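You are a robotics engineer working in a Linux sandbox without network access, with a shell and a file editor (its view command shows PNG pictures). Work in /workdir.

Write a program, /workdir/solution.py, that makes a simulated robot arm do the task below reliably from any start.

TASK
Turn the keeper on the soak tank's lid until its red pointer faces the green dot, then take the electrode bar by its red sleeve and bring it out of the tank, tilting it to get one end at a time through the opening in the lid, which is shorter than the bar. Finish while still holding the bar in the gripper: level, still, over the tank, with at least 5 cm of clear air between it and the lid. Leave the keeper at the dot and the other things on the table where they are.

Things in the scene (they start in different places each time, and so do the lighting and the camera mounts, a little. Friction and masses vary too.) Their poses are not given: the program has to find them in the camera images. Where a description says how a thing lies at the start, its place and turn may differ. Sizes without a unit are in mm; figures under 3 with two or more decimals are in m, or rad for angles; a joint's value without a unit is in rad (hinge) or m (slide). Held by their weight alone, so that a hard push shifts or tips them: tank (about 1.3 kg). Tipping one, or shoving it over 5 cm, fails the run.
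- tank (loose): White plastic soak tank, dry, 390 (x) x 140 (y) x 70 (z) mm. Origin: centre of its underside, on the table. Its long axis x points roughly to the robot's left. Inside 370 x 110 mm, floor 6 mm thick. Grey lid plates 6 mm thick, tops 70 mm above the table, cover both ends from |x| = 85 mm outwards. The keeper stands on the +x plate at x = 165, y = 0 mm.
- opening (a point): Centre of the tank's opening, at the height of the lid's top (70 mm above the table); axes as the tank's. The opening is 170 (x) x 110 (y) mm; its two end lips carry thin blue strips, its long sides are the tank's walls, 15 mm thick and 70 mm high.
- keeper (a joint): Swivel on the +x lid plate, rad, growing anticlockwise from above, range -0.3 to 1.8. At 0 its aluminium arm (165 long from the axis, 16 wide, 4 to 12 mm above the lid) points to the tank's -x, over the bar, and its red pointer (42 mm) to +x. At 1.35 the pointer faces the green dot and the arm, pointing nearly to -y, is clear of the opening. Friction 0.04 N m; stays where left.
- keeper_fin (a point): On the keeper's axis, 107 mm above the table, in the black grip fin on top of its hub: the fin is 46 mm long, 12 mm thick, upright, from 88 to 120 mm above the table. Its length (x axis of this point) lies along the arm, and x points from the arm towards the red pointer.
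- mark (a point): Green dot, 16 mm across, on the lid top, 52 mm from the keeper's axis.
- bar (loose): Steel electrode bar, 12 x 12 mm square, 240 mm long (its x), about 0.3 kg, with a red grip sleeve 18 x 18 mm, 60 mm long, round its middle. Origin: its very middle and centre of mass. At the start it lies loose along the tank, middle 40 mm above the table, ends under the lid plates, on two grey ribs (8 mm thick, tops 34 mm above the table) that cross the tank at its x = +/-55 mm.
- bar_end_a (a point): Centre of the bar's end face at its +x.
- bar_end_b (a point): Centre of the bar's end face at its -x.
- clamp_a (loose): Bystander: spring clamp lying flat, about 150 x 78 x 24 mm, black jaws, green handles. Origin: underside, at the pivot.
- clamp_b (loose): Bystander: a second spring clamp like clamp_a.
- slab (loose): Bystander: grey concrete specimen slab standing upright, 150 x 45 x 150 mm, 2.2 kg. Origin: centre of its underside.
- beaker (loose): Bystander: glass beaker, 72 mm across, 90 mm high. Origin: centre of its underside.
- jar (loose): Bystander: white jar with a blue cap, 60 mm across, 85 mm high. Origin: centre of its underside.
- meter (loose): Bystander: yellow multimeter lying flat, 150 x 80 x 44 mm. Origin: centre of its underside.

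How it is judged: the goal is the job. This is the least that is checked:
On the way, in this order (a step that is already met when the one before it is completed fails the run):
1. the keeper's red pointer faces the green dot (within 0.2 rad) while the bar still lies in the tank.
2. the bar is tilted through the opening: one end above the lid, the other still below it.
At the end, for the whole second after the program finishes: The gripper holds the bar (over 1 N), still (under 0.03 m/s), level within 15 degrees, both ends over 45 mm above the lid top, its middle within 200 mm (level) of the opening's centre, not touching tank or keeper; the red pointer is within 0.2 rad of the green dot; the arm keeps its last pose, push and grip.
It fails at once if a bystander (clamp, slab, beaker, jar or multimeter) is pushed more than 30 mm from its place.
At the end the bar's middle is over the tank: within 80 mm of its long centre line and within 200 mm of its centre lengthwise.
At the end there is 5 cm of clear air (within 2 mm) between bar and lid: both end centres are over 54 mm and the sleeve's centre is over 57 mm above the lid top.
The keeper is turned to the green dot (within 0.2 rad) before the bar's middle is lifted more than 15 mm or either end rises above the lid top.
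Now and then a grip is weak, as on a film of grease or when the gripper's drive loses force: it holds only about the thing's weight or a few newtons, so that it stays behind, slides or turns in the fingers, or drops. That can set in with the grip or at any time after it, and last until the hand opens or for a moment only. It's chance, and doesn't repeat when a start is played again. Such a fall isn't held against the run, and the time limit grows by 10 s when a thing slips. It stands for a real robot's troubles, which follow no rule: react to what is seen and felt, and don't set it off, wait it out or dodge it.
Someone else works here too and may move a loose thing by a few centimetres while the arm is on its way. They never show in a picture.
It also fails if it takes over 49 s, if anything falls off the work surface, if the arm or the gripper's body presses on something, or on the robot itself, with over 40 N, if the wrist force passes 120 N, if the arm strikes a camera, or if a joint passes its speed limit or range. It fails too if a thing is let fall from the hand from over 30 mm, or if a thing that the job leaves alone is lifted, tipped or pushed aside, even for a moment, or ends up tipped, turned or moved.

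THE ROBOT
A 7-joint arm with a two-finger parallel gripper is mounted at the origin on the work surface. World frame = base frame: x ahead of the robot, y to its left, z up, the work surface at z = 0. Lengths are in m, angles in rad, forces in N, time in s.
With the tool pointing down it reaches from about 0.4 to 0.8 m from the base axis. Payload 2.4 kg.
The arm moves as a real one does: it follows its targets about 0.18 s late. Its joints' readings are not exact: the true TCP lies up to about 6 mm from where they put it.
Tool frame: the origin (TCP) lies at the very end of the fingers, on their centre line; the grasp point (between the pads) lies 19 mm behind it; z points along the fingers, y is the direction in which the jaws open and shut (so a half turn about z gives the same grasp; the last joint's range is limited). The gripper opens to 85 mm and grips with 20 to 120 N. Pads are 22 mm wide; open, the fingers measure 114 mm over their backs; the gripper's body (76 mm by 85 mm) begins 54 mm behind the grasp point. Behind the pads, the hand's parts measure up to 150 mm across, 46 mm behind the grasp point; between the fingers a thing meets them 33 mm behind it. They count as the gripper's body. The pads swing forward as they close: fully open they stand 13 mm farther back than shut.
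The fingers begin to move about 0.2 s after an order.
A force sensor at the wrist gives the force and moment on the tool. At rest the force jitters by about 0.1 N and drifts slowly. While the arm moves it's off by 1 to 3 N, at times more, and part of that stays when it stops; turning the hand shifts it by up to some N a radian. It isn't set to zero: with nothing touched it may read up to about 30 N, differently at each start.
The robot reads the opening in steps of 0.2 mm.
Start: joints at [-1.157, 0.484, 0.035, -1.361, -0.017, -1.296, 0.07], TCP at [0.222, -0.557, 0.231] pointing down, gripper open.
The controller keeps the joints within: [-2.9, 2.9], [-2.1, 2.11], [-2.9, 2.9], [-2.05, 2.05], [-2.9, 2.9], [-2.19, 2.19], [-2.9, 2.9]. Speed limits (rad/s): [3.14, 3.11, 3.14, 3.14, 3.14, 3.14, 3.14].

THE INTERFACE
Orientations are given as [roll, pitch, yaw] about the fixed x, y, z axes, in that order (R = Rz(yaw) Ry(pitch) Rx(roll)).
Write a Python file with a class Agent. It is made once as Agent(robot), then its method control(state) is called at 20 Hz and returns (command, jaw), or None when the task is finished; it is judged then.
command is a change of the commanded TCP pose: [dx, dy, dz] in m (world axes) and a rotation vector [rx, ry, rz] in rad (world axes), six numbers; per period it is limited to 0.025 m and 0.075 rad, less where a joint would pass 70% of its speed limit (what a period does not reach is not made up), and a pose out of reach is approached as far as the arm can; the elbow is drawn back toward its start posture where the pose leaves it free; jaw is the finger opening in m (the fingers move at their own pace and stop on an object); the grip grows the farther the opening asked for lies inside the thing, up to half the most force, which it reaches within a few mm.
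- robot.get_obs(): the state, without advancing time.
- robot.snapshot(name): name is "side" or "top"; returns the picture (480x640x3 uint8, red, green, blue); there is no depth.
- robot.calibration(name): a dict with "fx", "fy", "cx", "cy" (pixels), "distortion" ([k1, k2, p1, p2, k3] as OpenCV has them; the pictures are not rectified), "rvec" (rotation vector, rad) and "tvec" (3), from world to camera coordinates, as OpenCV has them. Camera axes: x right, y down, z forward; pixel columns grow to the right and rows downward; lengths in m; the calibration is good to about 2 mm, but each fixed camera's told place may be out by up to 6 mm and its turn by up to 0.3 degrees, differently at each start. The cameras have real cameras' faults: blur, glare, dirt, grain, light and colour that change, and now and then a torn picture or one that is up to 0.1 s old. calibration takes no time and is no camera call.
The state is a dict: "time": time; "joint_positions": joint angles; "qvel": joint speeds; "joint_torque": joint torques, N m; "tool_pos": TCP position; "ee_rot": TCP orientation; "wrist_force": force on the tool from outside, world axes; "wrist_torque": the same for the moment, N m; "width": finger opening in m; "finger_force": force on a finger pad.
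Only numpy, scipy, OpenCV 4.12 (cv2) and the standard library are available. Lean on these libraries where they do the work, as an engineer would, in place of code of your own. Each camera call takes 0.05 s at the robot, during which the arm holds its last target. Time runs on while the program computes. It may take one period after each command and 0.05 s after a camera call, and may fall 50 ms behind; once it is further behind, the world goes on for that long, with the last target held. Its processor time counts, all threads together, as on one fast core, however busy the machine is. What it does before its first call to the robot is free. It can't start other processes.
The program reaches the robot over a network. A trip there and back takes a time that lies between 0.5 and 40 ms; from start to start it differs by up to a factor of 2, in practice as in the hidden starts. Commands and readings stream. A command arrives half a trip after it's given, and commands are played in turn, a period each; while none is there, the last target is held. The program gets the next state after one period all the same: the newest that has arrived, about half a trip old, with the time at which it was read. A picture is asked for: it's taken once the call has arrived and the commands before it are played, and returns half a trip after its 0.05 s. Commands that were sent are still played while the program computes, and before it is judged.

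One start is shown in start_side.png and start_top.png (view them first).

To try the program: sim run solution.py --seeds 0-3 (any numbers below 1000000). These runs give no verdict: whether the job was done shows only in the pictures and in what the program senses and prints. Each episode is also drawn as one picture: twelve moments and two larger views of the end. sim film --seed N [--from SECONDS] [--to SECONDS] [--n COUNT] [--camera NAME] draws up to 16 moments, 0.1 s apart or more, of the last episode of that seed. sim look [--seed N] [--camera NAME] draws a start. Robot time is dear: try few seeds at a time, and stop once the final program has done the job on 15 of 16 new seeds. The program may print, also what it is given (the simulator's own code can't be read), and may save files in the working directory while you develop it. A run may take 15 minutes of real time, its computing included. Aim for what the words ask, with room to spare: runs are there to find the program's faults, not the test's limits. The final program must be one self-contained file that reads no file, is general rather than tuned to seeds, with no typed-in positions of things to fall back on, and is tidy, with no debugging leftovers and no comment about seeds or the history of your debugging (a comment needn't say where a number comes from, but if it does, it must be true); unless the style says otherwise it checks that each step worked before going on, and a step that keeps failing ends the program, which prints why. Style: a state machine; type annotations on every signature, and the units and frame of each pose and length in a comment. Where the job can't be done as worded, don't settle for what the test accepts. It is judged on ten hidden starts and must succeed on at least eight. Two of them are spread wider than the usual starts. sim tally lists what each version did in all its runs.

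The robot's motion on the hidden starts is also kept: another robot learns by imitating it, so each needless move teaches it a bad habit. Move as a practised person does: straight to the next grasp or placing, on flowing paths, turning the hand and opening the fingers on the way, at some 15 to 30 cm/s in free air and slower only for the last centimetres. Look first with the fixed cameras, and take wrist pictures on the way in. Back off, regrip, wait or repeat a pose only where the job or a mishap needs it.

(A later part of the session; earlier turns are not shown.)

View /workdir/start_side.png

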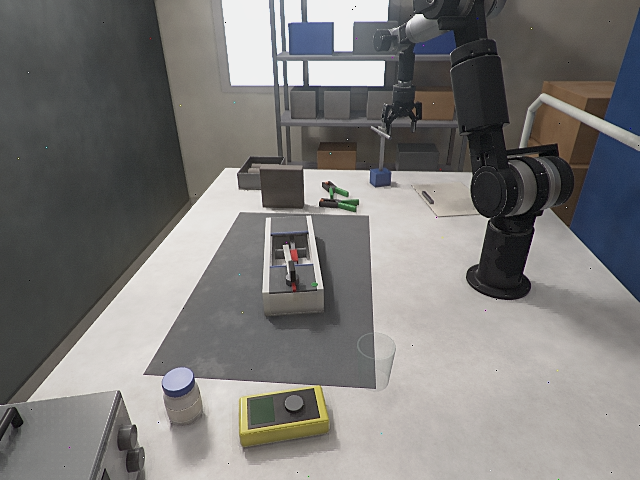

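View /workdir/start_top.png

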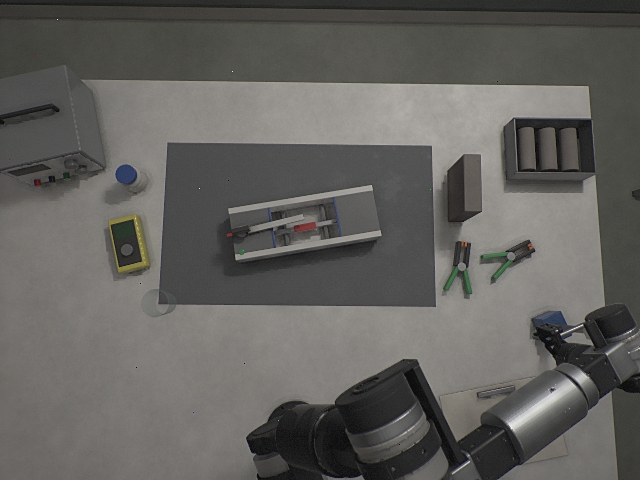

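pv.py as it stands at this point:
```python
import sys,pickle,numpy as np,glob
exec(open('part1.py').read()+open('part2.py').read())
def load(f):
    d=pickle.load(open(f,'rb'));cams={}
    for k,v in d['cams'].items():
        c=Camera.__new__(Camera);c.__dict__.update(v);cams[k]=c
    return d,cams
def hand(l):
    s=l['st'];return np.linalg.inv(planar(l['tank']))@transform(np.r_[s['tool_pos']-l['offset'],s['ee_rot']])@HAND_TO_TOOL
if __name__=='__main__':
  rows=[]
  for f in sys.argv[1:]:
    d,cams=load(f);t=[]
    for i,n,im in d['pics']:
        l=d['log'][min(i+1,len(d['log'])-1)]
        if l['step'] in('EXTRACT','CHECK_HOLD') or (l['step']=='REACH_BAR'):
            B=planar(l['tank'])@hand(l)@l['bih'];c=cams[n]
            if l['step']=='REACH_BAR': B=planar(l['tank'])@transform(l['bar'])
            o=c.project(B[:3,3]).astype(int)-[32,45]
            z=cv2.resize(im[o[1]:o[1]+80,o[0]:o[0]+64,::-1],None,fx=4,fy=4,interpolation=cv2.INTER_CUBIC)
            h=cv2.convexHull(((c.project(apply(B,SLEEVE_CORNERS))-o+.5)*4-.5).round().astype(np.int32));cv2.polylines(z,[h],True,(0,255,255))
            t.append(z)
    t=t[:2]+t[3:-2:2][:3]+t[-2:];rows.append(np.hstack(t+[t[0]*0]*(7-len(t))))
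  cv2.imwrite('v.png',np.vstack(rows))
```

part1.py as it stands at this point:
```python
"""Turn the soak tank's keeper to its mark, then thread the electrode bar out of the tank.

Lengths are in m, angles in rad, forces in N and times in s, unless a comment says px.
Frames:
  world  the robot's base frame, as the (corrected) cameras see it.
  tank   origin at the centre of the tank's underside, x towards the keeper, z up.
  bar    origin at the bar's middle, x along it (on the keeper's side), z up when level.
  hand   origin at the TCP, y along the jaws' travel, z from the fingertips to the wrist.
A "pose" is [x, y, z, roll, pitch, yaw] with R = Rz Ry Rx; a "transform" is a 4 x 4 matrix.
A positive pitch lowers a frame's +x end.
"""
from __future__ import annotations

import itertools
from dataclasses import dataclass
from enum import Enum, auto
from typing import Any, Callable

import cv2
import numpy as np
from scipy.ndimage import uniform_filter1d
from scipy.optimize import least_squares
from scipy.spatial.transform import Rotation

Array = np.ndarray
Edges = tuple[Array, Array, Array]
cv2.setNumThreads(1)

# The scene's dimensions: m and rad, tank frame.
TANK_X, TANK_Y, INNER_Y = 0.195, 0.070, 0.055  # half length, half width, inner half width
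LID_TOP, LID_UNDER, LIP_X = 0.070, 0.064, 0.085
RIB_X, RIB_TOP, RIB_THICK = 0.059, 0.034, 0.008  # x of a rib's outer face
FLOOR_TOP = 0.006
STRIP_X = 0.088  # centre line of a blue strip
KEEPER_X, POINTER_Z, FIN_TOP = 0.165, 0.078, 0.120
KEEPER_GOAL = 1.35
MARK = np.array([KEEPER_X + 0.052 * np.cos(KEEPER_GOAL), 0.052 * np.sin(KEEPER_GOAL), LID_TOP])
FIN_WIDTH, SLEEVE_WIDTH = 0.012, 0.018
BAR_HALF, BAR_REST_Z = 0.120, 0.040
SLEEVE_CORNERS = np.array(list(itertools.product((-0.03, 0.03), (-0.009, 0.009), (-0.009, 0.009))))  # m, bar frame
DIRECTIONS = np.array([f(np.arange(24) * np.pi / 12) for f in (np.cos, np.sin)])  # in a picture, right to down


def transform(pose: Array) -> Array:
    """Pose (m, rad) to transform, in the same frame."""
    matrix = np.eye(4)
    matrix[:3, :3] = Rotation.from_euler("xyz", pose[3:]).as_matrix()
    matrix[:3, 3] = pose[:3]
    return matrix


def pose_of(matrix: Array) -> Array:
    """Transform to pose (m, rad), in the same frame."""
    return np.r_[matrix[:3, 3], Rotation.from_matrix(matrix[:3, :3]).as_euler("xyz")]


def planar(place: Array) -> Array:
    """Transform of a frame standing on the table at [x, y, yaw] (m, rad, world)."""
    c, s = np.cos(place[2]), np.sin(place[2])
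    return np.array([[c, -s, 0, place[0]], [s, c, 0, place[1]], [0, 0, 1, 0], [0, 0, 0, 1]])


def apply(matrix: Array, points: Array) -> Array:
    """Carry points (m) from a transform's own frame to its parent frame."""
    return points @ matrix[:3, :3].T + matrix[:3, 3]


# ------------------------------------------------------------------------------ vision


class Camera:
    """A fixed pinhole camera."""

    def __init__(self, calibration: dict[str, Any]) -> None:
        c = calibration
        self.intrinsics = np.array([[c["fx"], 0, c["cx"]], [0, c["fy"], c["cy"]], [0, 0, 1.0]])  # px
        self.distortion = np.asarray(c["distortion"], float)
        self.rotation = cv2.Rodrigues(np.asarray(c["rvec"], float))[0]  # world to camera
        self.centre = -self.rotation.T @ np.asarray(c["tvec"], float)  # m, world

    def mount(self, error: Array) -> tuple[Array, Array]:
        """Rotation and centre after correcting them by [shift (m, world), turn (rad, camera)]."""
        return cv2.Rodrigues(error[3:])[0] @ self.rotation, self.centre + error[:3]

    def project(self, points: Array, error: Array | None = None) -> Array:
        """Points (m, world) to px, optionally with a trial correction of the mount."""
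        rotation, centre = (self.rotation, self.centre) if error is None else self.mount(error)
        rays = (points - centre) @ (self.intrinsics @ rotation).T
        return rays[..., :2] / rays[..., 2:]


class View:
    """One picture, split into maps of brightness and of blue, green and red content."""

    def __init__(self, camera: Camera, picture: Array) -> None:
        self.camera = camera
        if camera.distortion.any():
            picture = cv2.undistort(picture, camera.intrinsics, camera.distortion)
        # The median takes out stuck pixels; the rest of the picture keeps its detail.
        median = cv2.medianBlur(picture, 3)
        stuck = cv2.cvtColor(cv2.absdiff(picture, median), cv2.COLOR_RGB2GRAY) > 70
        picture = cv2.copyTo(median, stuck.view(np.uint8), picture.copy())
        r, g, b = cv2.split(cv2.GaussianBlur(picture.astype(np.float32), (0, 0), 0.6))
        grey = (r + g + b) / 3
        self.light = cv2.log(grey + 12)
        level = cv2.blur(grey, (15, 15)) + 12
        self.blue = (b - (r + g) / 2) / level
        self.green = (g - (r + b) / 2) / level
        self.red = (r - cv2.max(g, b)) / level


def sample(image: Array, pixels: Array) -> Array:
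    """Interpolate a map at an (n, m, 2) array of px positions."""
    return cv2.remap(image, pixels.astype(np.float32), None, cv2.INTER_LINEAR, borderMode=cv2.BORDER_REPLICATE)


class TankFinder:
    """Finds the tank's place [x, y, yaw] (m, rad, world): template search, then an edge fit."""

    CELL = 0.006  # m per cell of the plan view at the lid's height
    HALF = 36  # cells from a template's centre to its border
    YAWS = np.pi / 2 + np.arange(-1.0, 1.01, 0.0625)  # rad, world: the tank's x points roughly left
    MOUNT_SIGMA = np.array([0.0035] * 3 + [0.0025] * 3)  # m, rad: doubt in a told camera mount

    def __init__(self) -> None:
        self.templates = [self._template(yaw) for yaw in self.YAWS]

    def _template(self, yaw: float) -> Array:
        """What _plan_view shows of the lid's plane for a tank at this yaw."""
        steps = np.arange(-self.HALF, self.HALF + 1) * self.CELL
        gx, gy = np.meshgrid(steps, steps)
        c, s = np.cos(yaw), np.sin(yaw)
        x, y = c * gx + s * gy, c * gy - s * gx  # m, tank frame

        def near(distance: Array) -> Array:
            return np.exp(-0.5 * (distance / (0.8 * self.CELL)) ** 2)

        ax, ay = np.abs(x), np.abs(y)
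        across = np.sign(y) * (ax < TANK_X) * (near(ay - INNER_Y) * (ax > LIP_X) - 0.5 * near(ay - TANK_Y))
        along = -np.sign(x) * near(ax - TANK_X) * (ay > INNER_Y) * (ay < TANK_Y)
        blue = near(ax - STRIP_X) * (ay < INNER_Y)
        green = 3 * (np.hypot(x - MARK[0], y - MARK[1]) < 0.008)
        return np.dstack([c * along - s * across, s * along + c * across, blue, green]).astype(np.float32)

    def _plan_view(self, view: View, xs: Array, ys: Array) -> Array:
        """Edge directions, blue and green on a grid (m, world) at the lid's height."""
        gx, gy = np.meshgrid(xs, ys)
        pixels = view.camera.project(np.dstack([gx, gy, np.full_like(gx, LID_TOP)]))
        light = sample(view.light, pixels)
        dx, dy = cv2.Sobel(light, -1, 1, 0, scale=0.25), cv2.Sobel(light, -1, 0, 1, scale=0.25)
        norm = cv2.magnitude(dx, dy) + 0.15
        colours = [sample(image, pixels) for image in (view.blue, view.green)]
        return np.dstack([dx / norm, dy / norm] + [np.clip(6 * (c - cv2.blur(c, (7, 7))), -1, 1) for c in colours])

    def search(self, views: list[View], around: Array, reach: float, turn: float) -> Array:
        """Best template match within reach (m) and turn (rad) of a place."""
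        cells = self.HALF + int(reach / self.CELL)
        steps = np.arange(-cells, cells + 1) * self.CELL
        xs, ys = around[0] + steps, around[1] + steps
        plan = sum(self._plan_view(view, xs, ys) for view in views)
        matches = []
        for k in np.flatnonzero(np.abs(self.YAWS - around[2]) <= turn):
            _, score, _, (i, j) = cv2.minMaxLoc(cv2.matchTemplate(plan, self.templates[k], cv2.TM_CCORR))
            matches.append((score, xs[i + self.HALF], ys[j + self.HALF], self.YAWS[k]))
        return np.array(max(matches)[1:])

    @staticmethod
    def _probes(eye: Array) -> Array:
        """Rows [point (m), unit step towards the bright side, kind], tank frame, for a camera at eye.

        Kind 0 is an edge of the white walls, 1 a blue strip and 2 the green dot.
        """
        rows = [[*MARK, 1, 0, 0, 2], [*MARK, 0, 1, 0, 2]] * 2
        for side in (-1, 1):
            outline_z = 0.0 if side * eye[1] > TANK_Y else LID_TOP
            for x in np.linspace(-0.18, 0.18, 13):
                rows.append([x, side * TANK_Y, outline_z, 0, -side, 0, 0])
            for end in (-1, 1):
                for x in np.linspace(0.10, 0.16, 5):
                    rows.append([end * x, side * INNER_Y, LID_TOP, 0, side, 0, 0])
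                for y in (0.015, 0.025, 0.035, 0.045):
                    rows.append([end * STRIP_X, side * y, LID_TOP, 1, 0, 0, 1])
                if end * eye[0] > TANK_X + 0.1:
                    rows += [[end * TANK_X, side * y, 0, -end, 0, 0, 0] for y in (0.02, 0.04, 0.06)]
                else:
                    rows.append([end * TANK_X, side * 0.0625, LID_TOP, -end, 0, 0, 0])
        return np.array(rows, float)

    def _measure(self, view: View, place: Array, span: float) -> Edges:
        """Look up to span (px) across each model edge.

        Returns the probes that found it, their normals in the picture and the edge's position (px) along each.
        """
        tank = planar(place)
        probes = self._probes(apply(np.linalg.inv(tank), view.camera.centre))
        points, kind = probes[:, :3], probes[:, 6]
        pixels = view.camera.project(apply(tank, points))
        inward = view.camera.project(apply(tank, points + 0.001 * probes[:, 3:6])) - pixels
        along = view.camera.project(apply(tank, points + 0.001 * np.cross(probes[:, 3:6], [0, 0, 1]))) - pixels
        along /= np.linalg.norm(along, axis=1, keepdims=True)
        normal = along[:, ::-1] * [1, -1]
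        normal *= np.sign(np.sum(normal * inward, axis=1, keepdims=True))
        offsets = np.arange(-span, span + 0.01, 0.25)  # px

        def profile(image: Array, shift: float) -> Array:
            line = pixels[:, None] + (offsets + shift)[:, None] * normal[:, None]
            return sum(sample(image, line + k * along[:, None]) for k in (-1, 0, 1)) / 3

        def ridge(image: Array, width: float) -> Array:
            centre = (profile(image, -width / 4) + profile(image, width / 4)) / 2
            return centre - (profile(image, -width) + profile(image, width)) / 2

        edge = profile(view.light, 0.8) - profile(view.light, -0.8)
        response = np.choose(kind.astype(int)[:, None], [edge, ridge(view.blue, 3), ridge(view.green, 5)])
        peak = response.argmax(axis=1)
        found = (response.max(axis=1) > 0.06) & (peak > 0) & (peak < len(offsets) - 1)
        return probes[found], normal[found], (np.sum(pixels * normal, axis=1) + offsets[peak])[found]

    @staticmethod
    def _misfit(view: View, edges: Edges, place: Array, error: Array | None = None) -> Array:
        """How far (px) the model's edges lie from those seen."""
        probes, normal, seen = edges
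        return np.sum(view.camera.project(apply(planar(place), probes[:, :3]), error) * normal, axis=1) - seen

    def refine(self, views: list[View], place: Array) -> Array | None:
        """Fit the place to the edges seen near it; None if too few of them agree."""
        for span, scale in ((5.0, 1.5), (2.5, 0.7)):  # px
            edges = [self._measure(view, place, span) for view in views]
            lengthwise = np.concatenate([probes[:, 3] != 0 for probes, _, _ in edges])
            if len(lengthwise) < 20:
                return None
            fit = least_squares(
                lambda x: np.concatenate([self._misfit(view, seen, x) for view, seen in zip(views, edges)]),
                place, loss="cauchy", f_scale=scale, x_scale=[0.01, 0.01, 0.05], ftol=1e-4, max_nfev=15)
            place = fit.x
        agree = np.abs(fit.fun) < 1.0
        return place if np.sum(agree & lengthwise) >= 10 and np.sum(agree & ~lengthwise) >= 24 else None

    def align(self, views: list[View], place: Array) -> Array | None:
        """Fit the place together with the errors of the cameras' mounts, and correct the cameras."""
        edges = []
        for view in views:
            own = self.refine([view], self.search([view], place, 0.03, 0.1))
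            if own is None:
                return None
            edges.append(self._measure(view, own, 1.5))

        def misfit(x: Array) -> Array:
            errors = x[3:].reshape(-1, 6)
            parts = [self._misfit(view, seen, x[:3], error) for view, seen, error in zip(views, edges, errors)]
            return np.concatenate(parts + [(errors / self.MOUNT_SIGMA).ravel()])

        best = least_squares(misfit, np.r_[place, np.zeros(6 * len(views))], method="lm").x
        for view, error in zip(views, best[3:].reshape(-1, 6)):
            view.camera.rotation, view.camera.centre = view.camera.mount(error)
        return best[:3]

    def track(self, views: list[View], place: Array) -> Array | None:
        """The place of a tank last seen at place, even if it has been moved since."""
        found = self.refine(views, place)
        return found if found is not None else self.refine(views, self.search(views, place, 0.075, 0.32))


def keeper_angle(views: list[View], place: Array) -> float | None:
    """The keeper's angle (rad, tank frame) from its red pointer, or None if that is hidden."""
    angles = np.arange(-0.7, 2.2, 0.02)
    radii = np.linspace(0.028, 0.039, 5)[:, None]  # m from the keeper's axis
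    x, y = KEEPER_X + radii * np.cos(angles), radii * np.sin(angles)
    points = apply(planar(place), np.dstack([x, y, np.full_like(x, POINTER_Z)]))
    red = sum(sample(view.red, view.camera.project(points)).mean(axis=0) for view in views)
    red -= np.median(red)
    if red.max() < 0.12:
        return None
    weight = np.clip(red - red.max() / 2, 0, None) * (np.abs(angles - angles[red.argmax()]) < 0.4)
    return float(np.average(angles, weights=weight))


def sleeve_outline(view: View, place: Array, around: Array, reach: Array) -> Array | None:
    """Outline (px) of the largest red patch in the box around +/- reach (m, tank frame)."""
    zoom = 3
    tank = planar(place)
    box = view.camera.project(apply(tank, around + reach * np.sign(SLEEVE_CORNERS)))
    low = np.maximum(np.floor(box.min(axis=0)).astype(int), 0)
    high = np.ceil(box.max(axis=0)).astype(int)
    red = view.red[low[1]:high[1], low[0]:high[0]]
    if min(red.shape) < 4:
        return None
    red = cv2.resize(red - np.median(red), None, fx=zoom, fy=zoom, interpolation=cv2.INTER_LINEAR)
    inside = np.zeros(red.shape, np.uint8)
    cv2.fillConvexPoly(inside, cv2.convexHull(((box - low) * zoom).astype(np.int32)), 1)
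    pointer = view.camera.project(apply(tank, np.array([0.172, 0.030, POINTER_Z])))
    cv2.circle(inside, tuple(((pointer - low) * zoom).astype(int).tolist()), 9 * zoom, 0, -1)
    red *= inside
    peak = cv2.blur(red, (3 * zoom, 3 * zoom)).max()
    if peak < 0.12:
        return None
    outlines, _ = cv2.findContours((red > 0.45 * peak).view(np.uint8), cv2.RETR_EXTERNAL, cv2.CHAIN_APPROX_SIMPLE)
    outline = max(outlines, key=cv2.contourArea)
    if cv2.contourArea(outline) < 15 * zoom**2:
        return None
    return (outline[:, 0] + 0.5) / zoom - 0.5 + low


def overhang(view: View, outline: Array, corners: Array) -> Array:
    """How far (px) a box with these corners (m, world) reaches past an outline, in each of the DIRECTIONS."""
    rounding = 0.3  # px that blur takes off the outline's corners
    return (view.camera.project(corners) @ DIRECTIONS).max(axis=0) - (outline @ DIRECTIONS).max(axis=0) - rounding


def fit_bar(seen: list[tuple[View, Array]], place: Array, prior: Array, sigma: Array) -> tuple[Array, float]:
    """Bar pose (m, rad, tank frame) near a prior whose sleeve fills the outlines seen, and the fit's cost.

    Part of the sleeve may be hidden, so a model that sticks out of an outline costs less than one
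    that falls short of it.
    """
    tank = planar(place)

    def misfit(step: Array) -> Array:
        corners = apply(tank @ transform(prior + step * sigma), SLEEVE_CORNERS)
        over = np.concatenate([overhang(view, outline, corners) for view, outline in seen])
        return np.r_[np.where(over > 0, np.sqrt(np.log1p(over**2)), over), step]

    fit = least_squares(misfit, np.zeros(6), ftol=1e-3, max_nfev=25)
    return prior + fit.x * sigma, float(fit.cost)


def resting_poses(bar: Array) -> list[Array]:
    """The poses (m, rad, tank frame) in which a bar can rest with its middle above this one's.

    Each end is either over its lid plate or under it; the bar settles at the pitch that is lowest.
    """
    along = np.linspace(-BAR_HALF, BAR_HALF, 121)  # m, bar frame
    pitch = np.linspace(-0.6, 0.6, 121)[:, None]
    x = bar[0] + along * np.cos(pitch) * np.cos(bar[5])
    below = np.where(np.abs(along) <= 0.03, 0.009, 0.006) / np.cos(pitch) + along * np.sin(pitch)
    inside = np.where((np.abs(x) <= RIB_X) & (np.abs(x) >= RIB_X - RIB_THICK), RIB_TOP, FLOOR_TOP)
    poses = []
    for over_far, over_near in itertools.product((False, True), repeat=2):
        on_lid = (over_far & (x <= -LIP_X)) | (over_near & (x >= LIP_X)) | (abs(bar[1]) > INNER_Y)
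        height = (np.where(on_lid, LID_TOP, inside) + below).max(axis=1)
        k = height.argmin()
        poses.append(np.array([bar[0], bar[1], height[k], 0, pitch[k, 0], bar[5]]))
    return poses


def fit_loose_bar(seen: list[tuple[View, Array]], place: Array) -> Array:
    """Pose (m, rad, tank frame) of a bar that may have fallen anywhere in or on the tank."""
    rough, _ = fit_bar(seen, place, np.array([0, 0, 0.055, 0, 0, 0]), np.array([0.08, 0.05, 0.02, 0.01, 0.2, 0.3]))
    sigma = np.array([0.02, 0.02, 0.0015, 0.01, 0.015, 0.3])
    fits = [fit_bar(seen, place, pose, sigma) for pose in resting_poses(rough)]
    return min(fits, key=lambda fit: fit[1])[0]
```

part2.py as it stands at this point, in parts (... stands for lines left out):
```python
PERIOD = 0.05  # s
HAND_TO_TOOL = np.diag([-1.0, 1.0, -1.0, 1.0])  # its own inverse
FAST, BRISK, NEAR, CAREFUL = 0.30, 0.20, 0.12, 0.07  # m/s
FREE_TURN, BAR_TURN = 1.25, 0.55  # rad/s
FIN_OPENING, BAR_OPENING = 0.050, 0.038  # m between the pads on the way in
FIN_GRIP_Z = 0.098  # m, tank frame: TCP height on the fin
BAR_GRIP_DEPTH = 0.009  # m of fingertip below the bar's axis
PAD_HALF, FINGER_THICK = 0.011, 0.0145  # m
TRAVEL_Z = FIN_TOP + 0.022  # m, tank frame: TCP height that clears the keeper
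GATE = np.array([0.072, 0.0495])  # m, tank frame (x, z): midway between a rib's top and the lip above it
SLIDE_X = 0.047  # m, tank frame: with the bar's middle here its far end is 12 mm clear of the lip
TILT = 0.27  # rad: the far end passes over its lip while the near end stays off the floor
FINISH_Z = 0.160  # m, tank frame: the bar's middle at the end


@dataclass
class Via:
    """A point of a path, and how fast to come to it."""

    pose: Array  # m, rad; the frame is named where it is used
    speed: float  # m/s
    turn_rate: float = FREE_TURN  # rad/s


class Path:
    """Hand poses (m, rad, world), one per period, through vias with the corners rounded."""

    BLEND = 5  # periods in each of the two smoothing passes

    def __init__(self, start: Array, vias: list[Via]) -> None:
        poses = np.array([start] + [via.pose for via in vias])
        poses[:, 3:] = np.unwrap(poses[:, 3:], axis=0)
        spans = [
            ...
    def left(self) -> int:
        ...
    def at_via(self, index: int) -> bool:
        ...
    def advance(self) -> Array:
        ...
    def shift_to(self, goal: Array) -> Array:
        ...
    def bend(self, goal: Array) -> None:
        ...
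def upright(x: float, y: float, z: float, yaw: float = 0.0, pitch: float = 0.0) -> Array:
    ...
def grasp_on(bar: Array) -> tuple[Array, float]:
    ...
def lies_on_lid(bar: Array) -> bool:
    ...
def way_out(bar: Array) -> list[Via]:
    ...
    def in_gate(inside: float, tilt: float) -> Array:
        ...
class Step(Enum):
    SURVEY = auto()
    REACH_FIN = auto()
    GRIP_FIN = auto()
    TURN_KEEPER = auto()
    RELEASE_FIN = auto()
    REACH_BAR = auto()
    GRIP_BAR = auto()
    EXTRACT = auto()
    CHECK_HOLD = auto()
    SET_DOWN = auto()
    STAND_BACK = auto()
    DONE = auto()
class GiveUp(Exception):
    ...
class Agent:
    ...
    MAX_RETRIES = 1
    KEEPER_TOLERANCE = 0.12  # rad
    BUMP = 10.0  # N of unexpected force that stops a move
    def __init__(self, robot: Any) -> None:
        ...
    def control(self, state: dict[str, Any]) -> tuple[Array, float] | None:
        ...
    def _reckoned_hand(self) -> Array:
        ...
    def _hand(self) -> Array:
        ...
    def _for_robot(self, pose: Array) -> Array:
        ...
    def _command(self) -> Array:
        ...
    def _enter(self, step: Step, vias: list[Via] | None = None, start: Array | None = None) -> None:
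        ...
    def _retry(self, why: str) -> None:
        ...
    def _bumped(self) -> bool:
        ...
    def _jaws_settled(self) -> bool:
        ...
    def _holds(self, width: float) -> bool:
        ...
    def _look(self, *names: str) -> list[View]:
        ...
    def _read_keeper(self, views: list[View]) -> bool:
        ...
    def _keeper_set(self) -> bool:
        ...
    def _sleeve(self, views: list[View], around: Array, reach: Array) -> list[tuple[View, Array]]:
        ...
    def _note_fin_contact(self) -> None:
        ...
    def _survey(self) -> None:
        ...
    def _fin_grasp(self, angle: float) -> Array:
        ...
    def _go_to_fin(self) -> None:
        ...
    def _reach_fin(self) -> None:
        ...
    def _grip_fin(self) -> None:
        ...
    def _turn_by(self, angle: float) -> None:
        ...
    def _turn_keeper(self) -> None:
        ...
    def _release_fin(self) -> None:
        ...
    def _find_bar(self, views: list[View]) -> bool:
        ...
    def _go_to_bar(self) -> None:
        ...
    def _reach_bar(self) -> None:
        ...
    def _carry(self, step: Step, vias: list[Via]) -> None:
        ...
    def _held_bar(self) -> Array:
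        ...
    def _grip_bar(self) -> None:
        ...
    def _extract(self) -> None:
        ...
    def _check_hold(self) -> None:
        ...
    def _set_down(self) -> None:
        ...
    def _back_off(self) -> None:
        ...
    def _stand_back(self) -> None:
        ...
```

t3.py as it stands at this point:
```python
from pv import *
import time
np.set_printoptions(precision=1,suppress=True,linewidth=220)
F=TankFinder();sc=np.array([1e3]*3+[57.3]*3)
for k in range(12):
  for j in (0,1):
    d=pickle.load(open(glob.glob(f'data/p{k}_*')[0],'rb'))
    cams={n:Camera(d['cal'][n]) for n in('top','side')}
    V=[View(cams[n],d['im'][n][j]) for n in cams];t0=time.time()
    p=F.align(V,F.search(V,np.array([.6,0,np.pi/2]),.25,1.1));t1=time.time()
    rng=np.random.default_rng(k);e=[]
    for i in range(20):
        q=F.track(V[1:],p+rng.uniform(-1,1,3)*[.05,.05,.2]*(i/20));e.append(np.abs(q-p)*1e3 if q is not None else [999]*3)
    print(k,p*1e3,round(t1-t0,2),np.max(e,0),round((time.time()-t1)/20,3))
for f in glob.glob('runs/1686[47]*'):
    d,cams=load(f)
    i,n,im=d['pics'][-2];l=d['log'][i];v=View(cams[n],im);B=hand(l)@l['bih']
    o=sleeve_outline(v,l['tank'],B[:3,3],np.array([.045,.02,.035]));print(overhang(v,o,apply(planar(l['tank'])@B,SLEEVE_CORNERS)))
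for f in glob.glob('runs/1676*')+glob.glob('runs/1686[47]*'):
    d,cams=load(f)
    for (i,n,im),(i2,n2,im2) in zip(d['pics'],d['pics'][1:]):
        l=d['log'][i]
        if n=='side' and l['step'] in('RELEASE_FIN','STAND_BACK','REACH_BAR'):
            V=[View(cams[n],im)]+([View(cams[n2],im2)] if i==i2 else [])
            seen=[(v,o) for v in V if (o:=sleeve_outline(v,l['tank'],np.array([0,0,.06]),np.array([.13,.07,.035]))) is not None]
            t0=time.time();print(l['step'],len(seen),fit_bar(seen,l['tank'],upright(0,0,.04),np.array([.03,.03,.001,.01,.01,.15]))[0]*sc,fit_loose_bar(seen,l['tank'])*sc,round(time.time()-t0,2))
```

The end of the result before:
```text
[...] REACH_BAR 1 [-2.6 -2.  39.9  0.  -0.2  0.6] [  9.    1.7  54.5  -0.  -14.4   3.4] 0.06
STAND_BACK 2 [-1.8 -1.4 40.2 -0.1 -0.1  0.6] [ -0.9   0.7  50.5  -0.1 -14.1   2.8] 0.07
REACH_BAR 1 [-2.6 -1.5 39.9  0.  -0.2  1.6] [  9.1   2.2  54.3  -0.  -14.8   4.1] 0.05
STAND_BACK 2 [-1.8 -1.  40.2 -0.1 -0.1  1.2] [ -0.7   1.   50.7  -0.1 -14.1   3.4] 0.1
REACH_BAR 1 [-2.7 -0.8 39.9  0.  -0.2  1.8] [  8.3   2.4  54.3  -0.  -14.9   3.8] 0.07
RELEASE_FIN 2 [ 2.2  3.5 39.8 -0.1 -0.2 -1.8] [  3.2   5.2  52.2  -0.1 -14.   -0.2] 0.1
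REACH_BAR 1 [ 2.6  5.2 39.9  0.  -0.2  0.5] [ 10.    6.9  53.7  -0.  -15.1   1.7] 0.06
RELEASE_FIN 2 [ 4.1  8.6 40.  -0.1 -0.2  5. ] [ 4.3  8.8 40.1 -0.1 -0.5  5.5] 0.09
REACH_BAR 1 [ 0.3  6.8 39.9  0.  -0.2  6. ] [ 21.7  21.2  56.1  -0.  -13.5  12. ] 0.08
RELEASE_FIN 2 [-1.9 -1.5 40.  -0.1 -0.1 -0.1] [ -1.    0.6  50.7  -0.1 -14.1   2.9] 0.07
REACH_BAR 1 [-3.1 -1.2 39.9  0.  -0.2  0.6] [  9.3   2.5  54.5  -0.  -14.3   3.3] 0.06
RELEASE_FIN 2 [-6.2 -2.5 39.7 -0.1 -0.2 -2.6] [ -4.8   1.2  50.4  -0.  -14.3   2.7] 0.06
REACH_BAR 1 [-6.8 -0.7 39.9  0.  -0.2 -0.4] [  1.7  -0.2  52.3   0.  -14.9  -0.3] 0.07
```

```bash
cd /workdir; python3 - <<'E'
s=open('part1.py').read()
a=s.index("def sleeve_outline(");b=s.index("def resting_poses");c=s.index("def fit_loose_bar")
s=s[:a]+'''class SleevePatch:
    """The red of one view within a box, to be compared with drawings of the sleeve."""

    ZOOM = 4  # drawings are made this much finer than the picture

    def __init__(self, view: View, place: Array, region: Array) -> None:
        """region: the corners (m, tank frame) of a box that holds the sleeve."""
        self.camera, self.tank = view.camera, planar(place)
        self.eye = apply(np.linalg.inv(self.tank), view.camera.centre)  # m, tank frame
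        pixels = self.camera.project(apply(self.tank, region))
        self.origin = np.maximum(np.floor(pixels.min(axis=0)).astype(int), 0)  # px
        right, bottom = np.ceil(pixels.max(axis=0)).astype(int)
        red = view.red[self.origin[1]:bottom, self.origin[0]:right]
        self.shape = red.shape
        pointer = box((0.150, 0.195), (0.005, 0.050), (LID_TOP, 0.088))  # where it is once turned
        red = (red - np.median(red)) * self._shrink(self._draw([region], [pointer]))
        peak = cv2.blur(red, (3, 3)).max()
        self.red = np.clip((red / peak - 0.15) / 0.65, 0, 1) if peak > 0.12 else np.zeros_like(red)

    def _draw(self, shown: list[Array], hidden: list[Array]) -> Array:
        """A fine mask of the convex solids shown, less those in front of them (corners in m, tank frame)."""
        canvas = np.zeros((self.shape[0] * self.ZOOM, self.shape[1] * self.ZOOM), np.uint8)
        for solids, value in ((shown, 255), (hidden, 0)):
            for corners in solids:
                fine = (self.camera.project(apply(self.tank, corners)) - self.origin + 0.5) * self.ZOOM - 0.5
                cv2.fillConvexPoly(canvas, cv2.convexHull(np.int32(fine * 16)), value, cv2.LINE_AA, 4)
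        return canvas

    def _shrink(self, canvas: Array) -> Array:
        small = cv2.resize(canvas, self.shape[::-1], interpolation=cv2.INTER_AREA)
        return cv2.GaussianBlur(small.astype(np.float32) / 255, (0, 0), 0.8)

    def expected(self, bar: Array, hand: Array | None) -> Array:
        """The red that a bar would show, given its transform and that of a hand holding it (tank frame)."""
        end = np.sign(bar[:3, 0] @ (self.eye - bar[:3, 3]))
        hidden = [apply(bar, STEEL * [end, 1, 1])]
        if hand is not None:
            side = np.sign(hand[:3, 1] @ (self.eye - hand[:3, 3]))
            hidden.append(apply(hand, FINGER * [1, side, 1]))
        if bar[2, 3] < LID_UNDER:
            hidden.append(NEAR_LID)
        return np.clip((self._shrink(self._draw([apply(bar, SLEEVE)], hidden)) - 0.15) / 0.65, 0, 1)

    def blob(self, height: float) -> Array | None:
        """Level bar pose (m, rad, tank frame) of the largest red blob, were it at this height (m)."""
        count, labels, stats, _ = cv2.connectedComponentsWithStats(np.uint8(self.red > 0.5))
        if count < 2:
            return None
        pixels = np.argwhere(labels == 1 + stats[1:, cv2.CC_STAT_AREA].argmax())[:, ::-1] + self.origin
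        to_rays = np.linalg.inv(self.camera.intrinsics @ self.camera.rotation @ self.tank[:3, :3])
        rays = np.c_[pixels, np.ones(len(pixels))] @ to_rays.T
        points = self.eye + rays * (height - self.eye[2]) / rays[:, 2:]
        spread = np.cov(points[:, :2].T, bias=True)
        return np.r_[points.mean(axis=0), 0, 0, np.arctan2(2 * spread[0, 1], spread[0, 0] - spread[1, 1]) / 2]


def fit_bar(patches: list[SleevePatch], prior: Array, sigma: Array, hand: Array | None = None) -> tuple[Array, float]:
    """The bar pose near a prior that best explains the red seen, and the share of it left unexplained.

    Poses (m, rad) are in the tank frame, or in the hand frame if the hand's transform (tank frame) is given.
    sigma is the prior's doubt; parts of the pose with none stay as they are.
    """
    seen = np.concatenate([patch.red.ravel() for patch in patches])
    free = np.flatnonzero(sigma)
    steps = np.array([0.001] * 3 + [0.03] * 3)  # m, rad: each moves the sleeve by under half a pixel

    def pose_at(x: Array) -> Array:
        pose = prior.copy()
        pose[free] += x * steps[free]
        return pose

    def drawn(x: Array) -> Array:
        bar = (np.eye(4) if hand is None else hand) @ transform(pose_at(x))
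        return np.concatenate([patch.expected(bar, hand).ravel() for patch in patches])

    def misfit(x: Array) -> Array:
        return np.r_[drawn(x) - seen, 0.7 * x * steps[free] / sigma[free]]

    def slopes(x: Array) -> Array:
        return np.column_stack([misfit(x + unit / 2) - misfit(x - unit / 2) for unit in np.eye(len(free))])

    x = np.zeros(len(free))
    if len(free):
        x = least_squares(misfit, x, slopes, method="lm", ftol=0.01, max_nfev=8).x
    model = drawn(x)
    return pose_at(x), float(np.sum((model - seen) ** 2) / (model @ model + seen @ seen + 1e-6))


'''+s[b:c]+'''def find_bar(views: list[View], place: Array, fallen: bool) -> Array | None:
    """Pose (m, rad, tank frame) of the loose bar: on its ribs, or wherever it has fallen. The top view comes first."""
    wide = SleevePatch(views[0], place, box((-0.15, 0.14), (-0.08, 0.08), (0.03, 0.09)))
    rough = wide.blob(BAR_REST_Z + 0.004)
    if rough is None:
        return None
    guesses = [np.r_[rough[:2], BAR_REST_Z, rough[3:]]]
    if fallen:
        guesses = [np.r_[wide.blob(pose[2] + 0.004)[:2], pose[2:]] for pose in resting_poses(rough)]
    sigma = np.array([0.01, 0.01, 0.0015 * fallen, 0, 0.02 * fallen, 0.2])
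    patches = [SleevePatch(view, place, around(np.mean(guesses, axis=0), 0.03)) for view in views]
    bar, unexplained = min((fit_bar(patches, guess, sigma) for guess in guesses), key=lambda fit: fit[1])
    return bar if unexplained < 0.35 else None
'''
a=s.index("SLEEVE_CORNERS = ");b=s.index("def transform(")
s=s[:a]+'''PAD_HALF, FINGER_THICK = 0.011, 0.0145


def box(xs: tuple[float, float], ys: tuple[float, float], zs: tuple[float, float]) -> Array:
    """The eight corners (m) of a box with these limits."""
    return np.array(list(itertools.product(xs, ys, zs)))


SLEEVE = box((-0.03, 0.03), (-0.009, 0.009), (-0.009, 0.009))  # m, bar frame
STEEL = box((0.03, BAR_HALF), (-0.006, 0.006), (-0.006, 0.006))  # m, bar frame: its bare +x part
FINGER = box((-PAD_HALF, PAD_HALF), (0.009, 0.009 + FINGER_THICK), (0, 0.05))  # m, hand frame: on the sleeve
NEAR_LID = box((LIP_X, TANK_X), (-TANK_Y, TANK_Y), (LID_UNDER, LID_TOP))  # m, tank frame


def around(bar: Array, margin: float) -> Array:
    """Corners (m) of a box around the sleeve of a bar with this pose, in the pose's frame."""
    return bar[:3] + np.sign(SLEEVE) * (np.array([0.03, 0.012, 0.012]) + margin)


'''+s[b:]
s=s.replace('''        k = height.argmin()
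        poses.append(np.array([bar[0], bar[1], height[k], 0, pitch[k, 0], bar[5]]))
    return poses''','''        k = height.argmin()
        poses[k, round(height[k], 3)] = np.array([bar[0], bar[1], height[k], 0, pitch[k, 0], bar[5]])
    return list(poses.values())''').replace("    poses = []\n    for over_far","    poses = {}\n    for over_far")
open('part1.py','w').write(s)
E
cat > t4.py <<'E'
from pv import *
import time
np.set_printoptions(precision=1,suppress=True,linewidth=220)
sc=np.array([1e3]*3+[57.3]*3);T=[]
def show(p,B,h):
    T.append(cv2.resize(np.uint8(255*np.dstack([p.expected(B,h),p.expected(B,h),p.red])),(300,300),interpolation=cv2.INTER_NEAREST))
for f in sorted(glob.glob('runs/1686[47]*')):
    d,cams=load(f)
    i,n,im=d['pics'][-2];l=d['log'][i];v=View(cams[n],im);H=hand(l)
    p=SleevePatch(v,l['tank'],around(pose_of(H@l['bih']),.02));t0=time.time()
    b,u=fit_bar([p],pose_of(l['bih']),np.array([.002,.002,.008,0,.25,0]),H);print('hand',pose_of(l['bih'])*sc,b*sc,round(u,3),round(fit_bar([p],pose_of(l['bih']),np.zeros(6),H)[1],3),round(time.time()-t0,3));show(p,H@transform(b),H)
for f in sorted(glob.glob('runs/1676*')+glob.glob('runs/1686[47]*')):
    d,cams=load(f)
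    for (i,n,im),(i2,n2,im2) in zip(d['pics'],d['pics'][1:]):
        l=d['log'][i]
        if n=='side' and l['step'] in('RELEASE_FIN','STAND_BACK'):
            V=[View(cams[n2],im2),View(cams[n],im)]
            t0=time.time();a=find_bar(V[:1],l['tank'],False);t1=time.time();b=find_bar(V,l['tank'],True);print(l['step'],a*sc,round(t1-t0,3),None if b is None else b*sc,round(time.time()-t1,2))
            if l['step']=='RELEASE_FIN' and len(T)<18: show(SleevePatch(V[0],l['tank'],around(a,.02)),transform(a),None)
        if l['step']=='REACH_BAR':
            p=SleevePatch(View(cams[n],im),l['tank'],around(a,.02));b,u=fit_bar([p],a,np.array([.004,.004,0,0,0,0]));print('   side',b*sc,round(u,3),round(fit_bar([p],a,np.zeros(6))[1],3))
            if l['st']['time']<10:show(p,transform(a),None)
T+=[T[0]*0]*18
cv2.imwrite('v.png',np.vstack([np.hstack(T[i:i+6]) for i in(0,6,12)]))
E
python3 t4.py
```

View /workdir/v.png

```text
hand [-0.   0.   7.9  0.  -0.3  0. ] [ 0.6 -1.5  6.3  0.  -3.6  0. ] 0.041 0.056 0.039
hand [ 0.   0.   8.   0.  -0.3  0. ] [ 0.1  0.3  8.2  0.  -2.4  0. ] 0.063 0.068 0.022
hand [ 0.1  0.   8.2  0.  -0.2  0. ] [ 0.2 -0.8  6.9  0.  -2.5  0. ] 0.033 0.044 0.027
hand [ 0.1  0.   8.1  0.  -0.2  0. ] [ 0.2  1.   7.8  0.  -2.8  0. ] 0.083 0.098 0.035
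RELEASE_FIN [ 3.7  8.3 40.   0.   0.   1.1] 0.014 [ 4.   7.9 39.2  0.  -0.9  3.6] 0.26
   side [ 5.   7.9 40.   0.   0.   1.1] 0.084 0.09
STAND_BACK [ 4.1  8.1 40.   0.   0.   2.4] 0.018 [ 4.5  7.7 39.5  0.  -0.8  4.5] 0.22
   side [ 5.1  7.7 40.   0.   0.   2.4] 0.087 0.091
STAND_BACK [ 4.8  8.9 40.   0.   0.   3.5] 0.015 [ 4.9  8.6 39.5  0.  -0.9  5.4] 0.24
   side [ 5.4  8.4 40.   0.   0.   3.5] 0.088 0.092
STAND_BACK [ 5.3 10.3 40.   0.   0.   5.1] 0.016 [ 5.9  9.9 39.5  0.  -0.9  7.2] 0.27
   side [ 6.8 10.1 40.   0.   0.   5.1] 0.087 0.092
STAND_BACK [ 5.6 10.  40.   0.   0.   9.9] 0.017 [ 5.8  9.8 39.4  0.  -0.8 12.1] 0.25
   side [ 6.9  9.8 40.   0.   0.   9.9] 0.106 0.111
RELEASE_FIN [-2.4 -1.7 40.   0.   0.  -0.5] 0.029 [-2.4 -1.6 40.   0.  -1.3  0.8] 0.27
   side [-2.4 -1.7 40.   0.   0.  -0.5] 0.051 0.052
STAND_BACK [-2.4 -2.2 40.   0.   0.  -0.6] 0.02 [-2.5 -2.1 40.2  0.  -1.3  1.1] 0.3
   side [-2.4 -2.2 40.   0.   0.  -0.6] 0.056 0.056
STAND_BACK [-2.6 -2.  40.   0.   0.  -0.5] 0.022 [-2.7 -2.1 40.3  0.  -1.2  1.3] 0.31
   side [-2.5 -2.2 40.   0.   0.  -0.5] 0.054 0.054
STAND_BACK [-2.4 -1.6 40.   0.   0.  -0.1] 0.022 [-2.4 -1.6 40.2  0.  -1.1  1.9] 0.24
   side [-2.3 -1.9 40.   0.   0.  -0.1] 0.052 0.053
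STAND_BACK [-2.4 -1.1 40.   0.   0.   0.2] 0.016 [-2.6 -1.1 40.3  0.  -1.1  2.4] 0.23
   side [-2.4 -1.4 40.   0.   0.   0.2] 0.056 0.057
RELEASE_FIN [ 4.1  8.1 40.   0.   0.   1.1] 0.025 [ 4.1  7.9 39.5  0.  -0.9  3.8] 0.26
   side [ 5.2  7.8 40.   0.   0.   1.1] 0.083 0.087
RELEASE_FIN [ 1.4  4.2 40.   0.   0.  -3.4] 0.027 [ 1.4  3.8 39.5  0.  -1.6 -0.5] 0.21
   side [ 1.4  4.  40.   0.   0.  -3.4] 0.117 0.117
RELEASE_FIN [-2.4 -1.7 40.   0.   0.  -1.1] 0.013 [-2.4 -1.4 40.4  0.  -1.3  0.5] 0.24
   side [-2.4 -1.7 40.   0.   0.  -1.1] 0.053 0.053
RELEASE_FIN [-6.9 -2.1 40.   0.   0.  -2.4] 0.015 [ -4.8   0.   51.9   0.  -16.2   0.6] 0.16
   side [-6.5 -1.9 40.   0.   0.  -2.4] 0.075 0.076
```

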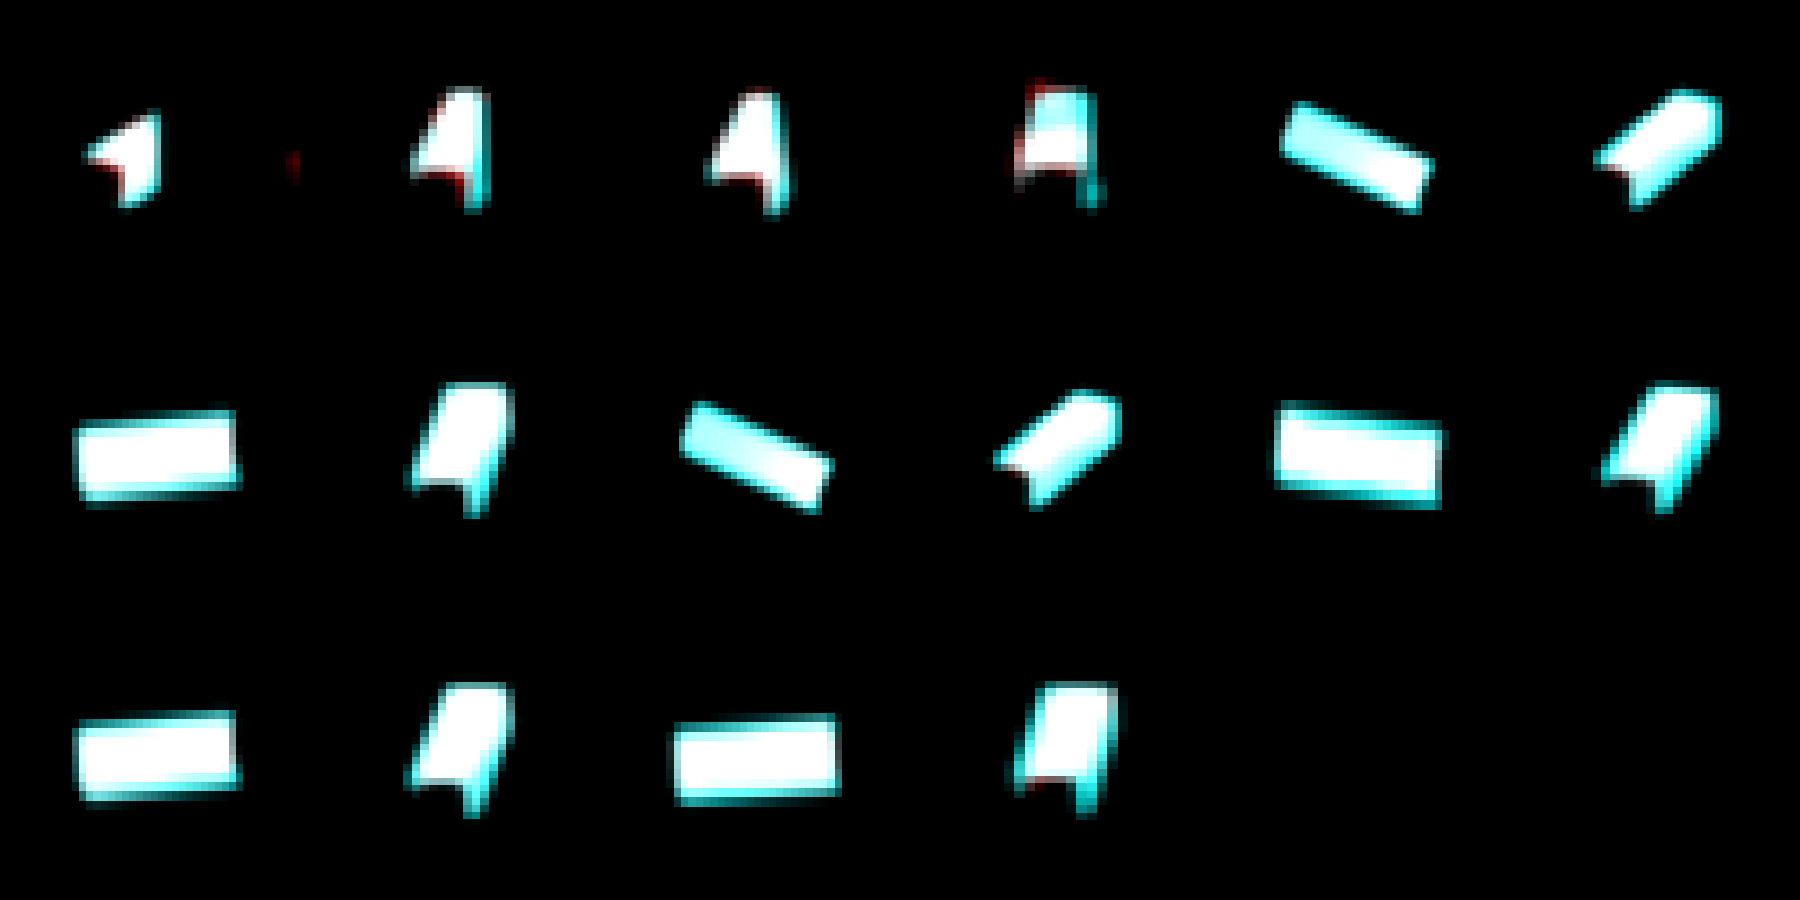

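```bash
cd /workdir; cp part1.py p1.bak; for v in "0.15 0.65 0.3 0.65 level" "0.12 0.55 0.3 0.65 level" "0.12 0.55 0.3 0.65 own" "0.15 0.65 0.3 0.65 own" "0.12 0.55 0.4 0.6 own"; do set -- $v; cp p1.bak part1.py
sed -i "s|(red / peak - 0.15) / 0.65|(red / peak - $1) / $2|; s|hidden)) - 0.15) / 0.65|hidden)) - $3) / $4|" part1.py
[ $5 = own ] && sed -i 's|self.red = (r - cv2.max(g, b)) / level|self.red = (r - cv2.max(g, b)) / (r + 20)|' part1.py
echo == $v; python3 t4.py | sed -n '1,8p;25,32p'; done
```

```text
== 0.15 0.65 0.3 0.65 level
hand [-0.   0.   7.9  0.  -0.3  0. ] [ 1.2 -1.9  7.   0.  -0.9  0. ] 0.017 0.054 0.02
hand [ 0.   0.   8.   0.  -0.3  0. ] [-0.1 -0.5  7.7  0.   0.2  0. ] 0.031 0.034 0.023
hand [ 0.1  0.   8.2  0.  -0.2  0. ] [ 0.4 -1.3  7.3  0.  -0.2  0. ] 0.011 0.033 0.022
hand [ 0.1  0.   8.1  0.  -0.2  0. ] [-0.1  0.1  7.7  0.  -0.8  0. ] 0.051 0.051 0.014
RELEASE_FIN [ 3.4  8.3 40.   0.   0.   1.6] 0.019 [ 3.9  8.  39.7  0.  -0.3  3. ] 0.25
   side [ 5.2  7.8 40.   0.   0.   1.6] 0.039 0.048
STAND_BACK [ 4.   7.9 40.   0.   0.   2.4] 0.019 [ 4.3  7.8 39.7  0.  -0.3  3.7] 0.26
   side [ 5.2  7.4 40.   0.   0.   2.4] 0.043 0.048
RELEASE_FIN [ 3.7  8.1 40.   0.   0.   1.4] 0.017 [ 4.1  7.9 39.8  0.  -0.4  2.9] 0.28
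   side [ 5.1  7.6 40.   0.   0.   1.4] 0.039 0.046
RELEASE_FIN [ 1.4  4.1 40.   0.   0.  -3.6] 0.024 [ 1.4  3.9 40.2  0.  -0.5 -1.5] 0.26
   side [ 1.4  3.7 40.   0.   0.  -3.6] 0.06 0.063
RELEASE_FIN [-2.5 -1.8 40.   0.   0.  -0.8] 0.015 [-2.5 -1.5 40.3  0.  -0.4 -0.4] 0.16
   side [-2.7 -1.9 40.   0.   0.  -0.8] 0.018 0.018
RELEASE_FIN [-7.2 -2.3 40.   0.   0.  -2.4] 0.015 [ -5.2   0.2  52.1   0.  -15.8  -0.2] 0.14
   side [-6.6 -1.9 40.   0.   0.  -2.4] 0.031 0.033
== 0.12 0.55 0.3 0.65 level
hand [-0.   0.   7.9  0.  -0.3  0. ] [ 1.4 -2.2  7.3  0.   0.9  0. ] 0.015 0.073 0.019
hand [ 0.   0.   8.   0.  -0.3  0. ] [ 0.3 -1.4  7.7  0.   1.   0. ] 0.018 0.04 0.021
hand [ 0.1  0.   8.2  0.  -0.2  0. ] [ 0.6 -1.7  7.2  0.   1.1  0. ] 0.007 0.047 0.015
hand [ 0.1  0.   8.1  0.  -0.2  0. ] [-0.  -0.3  7.7  0.   0.6  0. ] 0.034 0.039 0.013
RELEASE_FIN [ 3.7  8.2 40.   0.   0.   1.3] 0.015 [ 4.   8.  39.7  0.   0.1  2.2] 0.2
   side [ 5.2  7.7 40.   0.   0.   1.3] 0.016 0.023
STAND_BACK [ 4.2  8.  40.   0.   0.   2.6] 0.011 [ 4.4  7.8 39.9  0.   0.1  3.1] 0.21
   side [ 5.1  7.5 40.   0.   0.   2.6] 0.018 0.023
RELEASE_FIN [ 3.9  8.1 40.   0.   0.   1.6] 0.027 [ 4.1  7.9 39.7  0.   0.2  2.2] 0.26
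   side [ 5.   7.8 40.   0.   0.   1.6] 0.016 0.02
RELEASE_FIN [ 1.4  4.1 40.   0.   0.  -3.6] 0.015 [ 1.5  3.9 40.4  0.  -0.3 -1.9] 0.21
   side [ 1.4  3.4 40.   0.   0.  -3.6] 0.033 0.036
RELEASE_FIN [-2.4 -1.8 40.   0.   0.  -0.5] 0.016 [-2.6 -1.6 40.2  0.   0.  -0.9] 0.22
   side [-2.8 -1.9 40.   0.   0.  -0.5] 0.01 0.01
RELEASE_FIN [-7.1 -2.3 40.   0.   0.  -2.5] 0.019 [ -5.1   0.1  51.7   0.  -15.7  -0.3] 0.16
   side [-6.5 -2.  40.   0.   0.  -2.5] 0.023 0.026
== 0.12 0.55 0.3 0.65 own
hand [-0.   0.   7.9  0.  -0.3  0. ] [ 2.1 -3.1  8.1  0.   5.1  0. ] 0.057 0.178 0.024
hand [ 0.   0.   8.   0.  -0.3  0. ] [ 0.6 -2.6  7.5  0.   4.   0. ] 0.019 0.109 0.021
hand [ 0.1  0.   8.2  0.  -0.2  0. ] [ 0.7 -2.5  7.   0.   2.8  0. ] 0.02 0.103 0.018
hand [ 0.1  0.   8.1  0.  -0.2  0. ] [ 0.3 -2.2  8.4  0.   5.   0. ] 0.032 0.12 0.021
RELEASE_FIN [ 3.8  8.1 40.   0.   0.   1.6] 0.013 [ 4.   7.9 39.5  0.   1.1  0.8] 0.26
   side [ 5.2  8.3 40.   0.   0.   1.6] 0.021 0.025
STAND_BACK [ 4.2  7.9 40.   0.   0.   2.5] 0.016 [ 4.4  7.7 39.6  0.   1.2  1.8] 0.29
   side [ 5.5  7.8 40.   0.   0.   2.5] 0.022 0.025
RELEASE_FIN [ 3.9  8.  40.   0.   0.   1.6] 0.02 [ 4.1  7.8 39.4  0.   1.2  0.7] 0.36
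   side [ 5.5  8.3 40.   0.   0.   1.6] 0.022 0.025
RELEASE_FIN [ 1.2  4.  40.   0.   0.  -3.5] 0.029 [ 1.1  3.5 39.8  0.   0.8 -3.9] 0.31
   side [ 2.1  3.6 40.   0.   0.  -3.5] 0.024 0.027
RELEASE_FIN [-2.6 -1.9 40.   0.   0.  -0.4] 0.02 [-2.7 -1.7 40.2  0.   0.9 -2.4] 0.28
   side [-2.6 -1.9 40.   0.   0.  -0.4] 0.04 0.04
RELEASE_FIN [-7.1 -2.3 40.   0.   0.  -2.3] 0.023 [-6.6 -1.7 38.5  0.  -2.1 -3.5] 0.21
   side [-6.3 -1.9 40.   0.   0.  -2.3] 0.04 0.045
== 0.15 0.65 0.3 0.65 own
hand [-0.   0.   7.9  0.  -0.3  0. ] [ 1.8 -2.8  8.1  0.   4.2  0. ] 0.04 0.143 0.025
hand [ 0.   0.   8.   0.  -0.3  0. ] [ 0.5 -2.3  7.7  0.   2.1  0. ] 0.017 0.076 0.027
hand [ 0.1  0.   8.2  0.  -0.2  0. ] [ 0.6 -2.3  6.8  0.   1.8  0. ] 0.011 0.076 0.026
hand [ 0.1  0.   8.1  0.  -0.2  0. ] [ 0.4 -2.   8.3  0.   3.8  0. ] 0.022 0.085 0.019
RELEASE_FIN [ 3.7  8.1 40.   0.   0.   1.3] 0.02 [ 4.   7.8 39.3  0.   0.8  0.9] 0.32
   side [ 5.6  8.2 40.   0.   0.   1.3] 0.014 0.022
STAND_BACK [ 4.1  7.9 40.   0.   0.   2.6] 0.019 [ 4.4  7.7 39.5  0.   0.9  2.1] 0.3
   side [ 5.9  7.8 40.   0.   0.   2.6] 0.015 0.021
RELEASE_FIN [ 3.9  8.  40.   0.   0.   1.5] 0.017 [ 4.1  7.7 39.3  0.   0.9  1. ] 0.26
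   side [ 5.6  8.2 40.   0.   0.   1.5] 0.015 0.02
RELEASE_FIN [ 1.2  4.  40.   0.   0.  -3.7] 0.014 [ 1.3  3.5 39.8  0.   0.2 -3.2] 0.23
   side [ 1.9  3.5 40.   0.   0.  -3.7] 0.027 0.031
RELEASE_FIN [-2.5 -1.9 40.   0.   0.  -0.5] 0.013 [-2.6 -1.8 40.   0.   0.7 -2.2] 0.22
   side [-2.1 -2.1 40.   0.   0.  -0.5] 0.023 0.025
RELEASE_FIN [-7.2 -2.3 40.   0.   0.  -2.4] 0.018 [-6.8 -1.8 38.5  0.  -2.3 -2.6] 0.17
   side [-6.1 -1.9 40.   0.   0.  -2.4] 0.027 0.031
== 0.12 0.55 0.4 0.6 own
hand [-0.   0.   7.9  0.  -0.3  0. ] [ 2.  -3.2  8.5  0.   7.2  0. ] 0.078 0.232 0.023
hand [ 0.   0.   8.   0.  -0.3  0. ] [ 0.8 -2.9  7.6  0.   5.2  0. ] 0.031 0.155 0.03
hand [ 0.1  0.   8.2  0.  -0.2  0. ] [ 0.8 -2.7  7.1  0.   3.9  0. ] 0.035 0.149 0.015
hand [ 0.1  0.   8.1  0.  -0.2  0. ] [ 0.7 -2.5  8.3  0.   6.7  0. ] 0.045 0.168 0.018
RELEASE_FIN [ 3.6  8.1 40.   0.   0.   1.6] 0.012 [ 3.8  8.  39.5  0.   1.3  0.2] 0.21
   side [ 5.1  8.3 40.   0.   0.   1.6] 0.038 0.044
STAND_BACK [ 4.1  7.9 40.   0.   0.   2.6] 0.011 [ 4.3  7.7 39.7  0.   1.4  1.4] 0.17
   side [ 5.2  7.7 40.   0.   0.   2.6] 0.036 0.043
RELEASE_FIN [ 3.7  8.  40.   0.   0.   1.5] 0.012 [ 4.   7.9 39.6  0.   1.3  0.3] 0.19
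   side [ 5.5  8.4 40.   0.   0.   1.5] 0.038 0.043
RELEASE_FIN [ 1.2  4.1 40.   0.   0.  -3. ] 0.011 [ 1.2  3.5 40.1  0.   1.2 -4.3] 0.16
   side [ 2.   3.6 40.   0.   0.  -3. ] 0.034 0.037
RELEASE_FIN [-3.  -1.9 40.   0.   0.  -0.3] 0.013 [-3.1 -1.7 40.1  0.   1.3 -2.7] 0.17
   side [-2.4 -2.4 40.   0.   0.  -0.3] 0.066 0.069
RELEASE_FIN [-6.7 -2.2 40.   0.   0.  -2.3] 0.015 [-6.2 -1.7 38.5  0.  -1.8 -3.4] 0.12
   side [-5.  -1.9 40.   0.   0.  -2.3] 0.063 0.071
```

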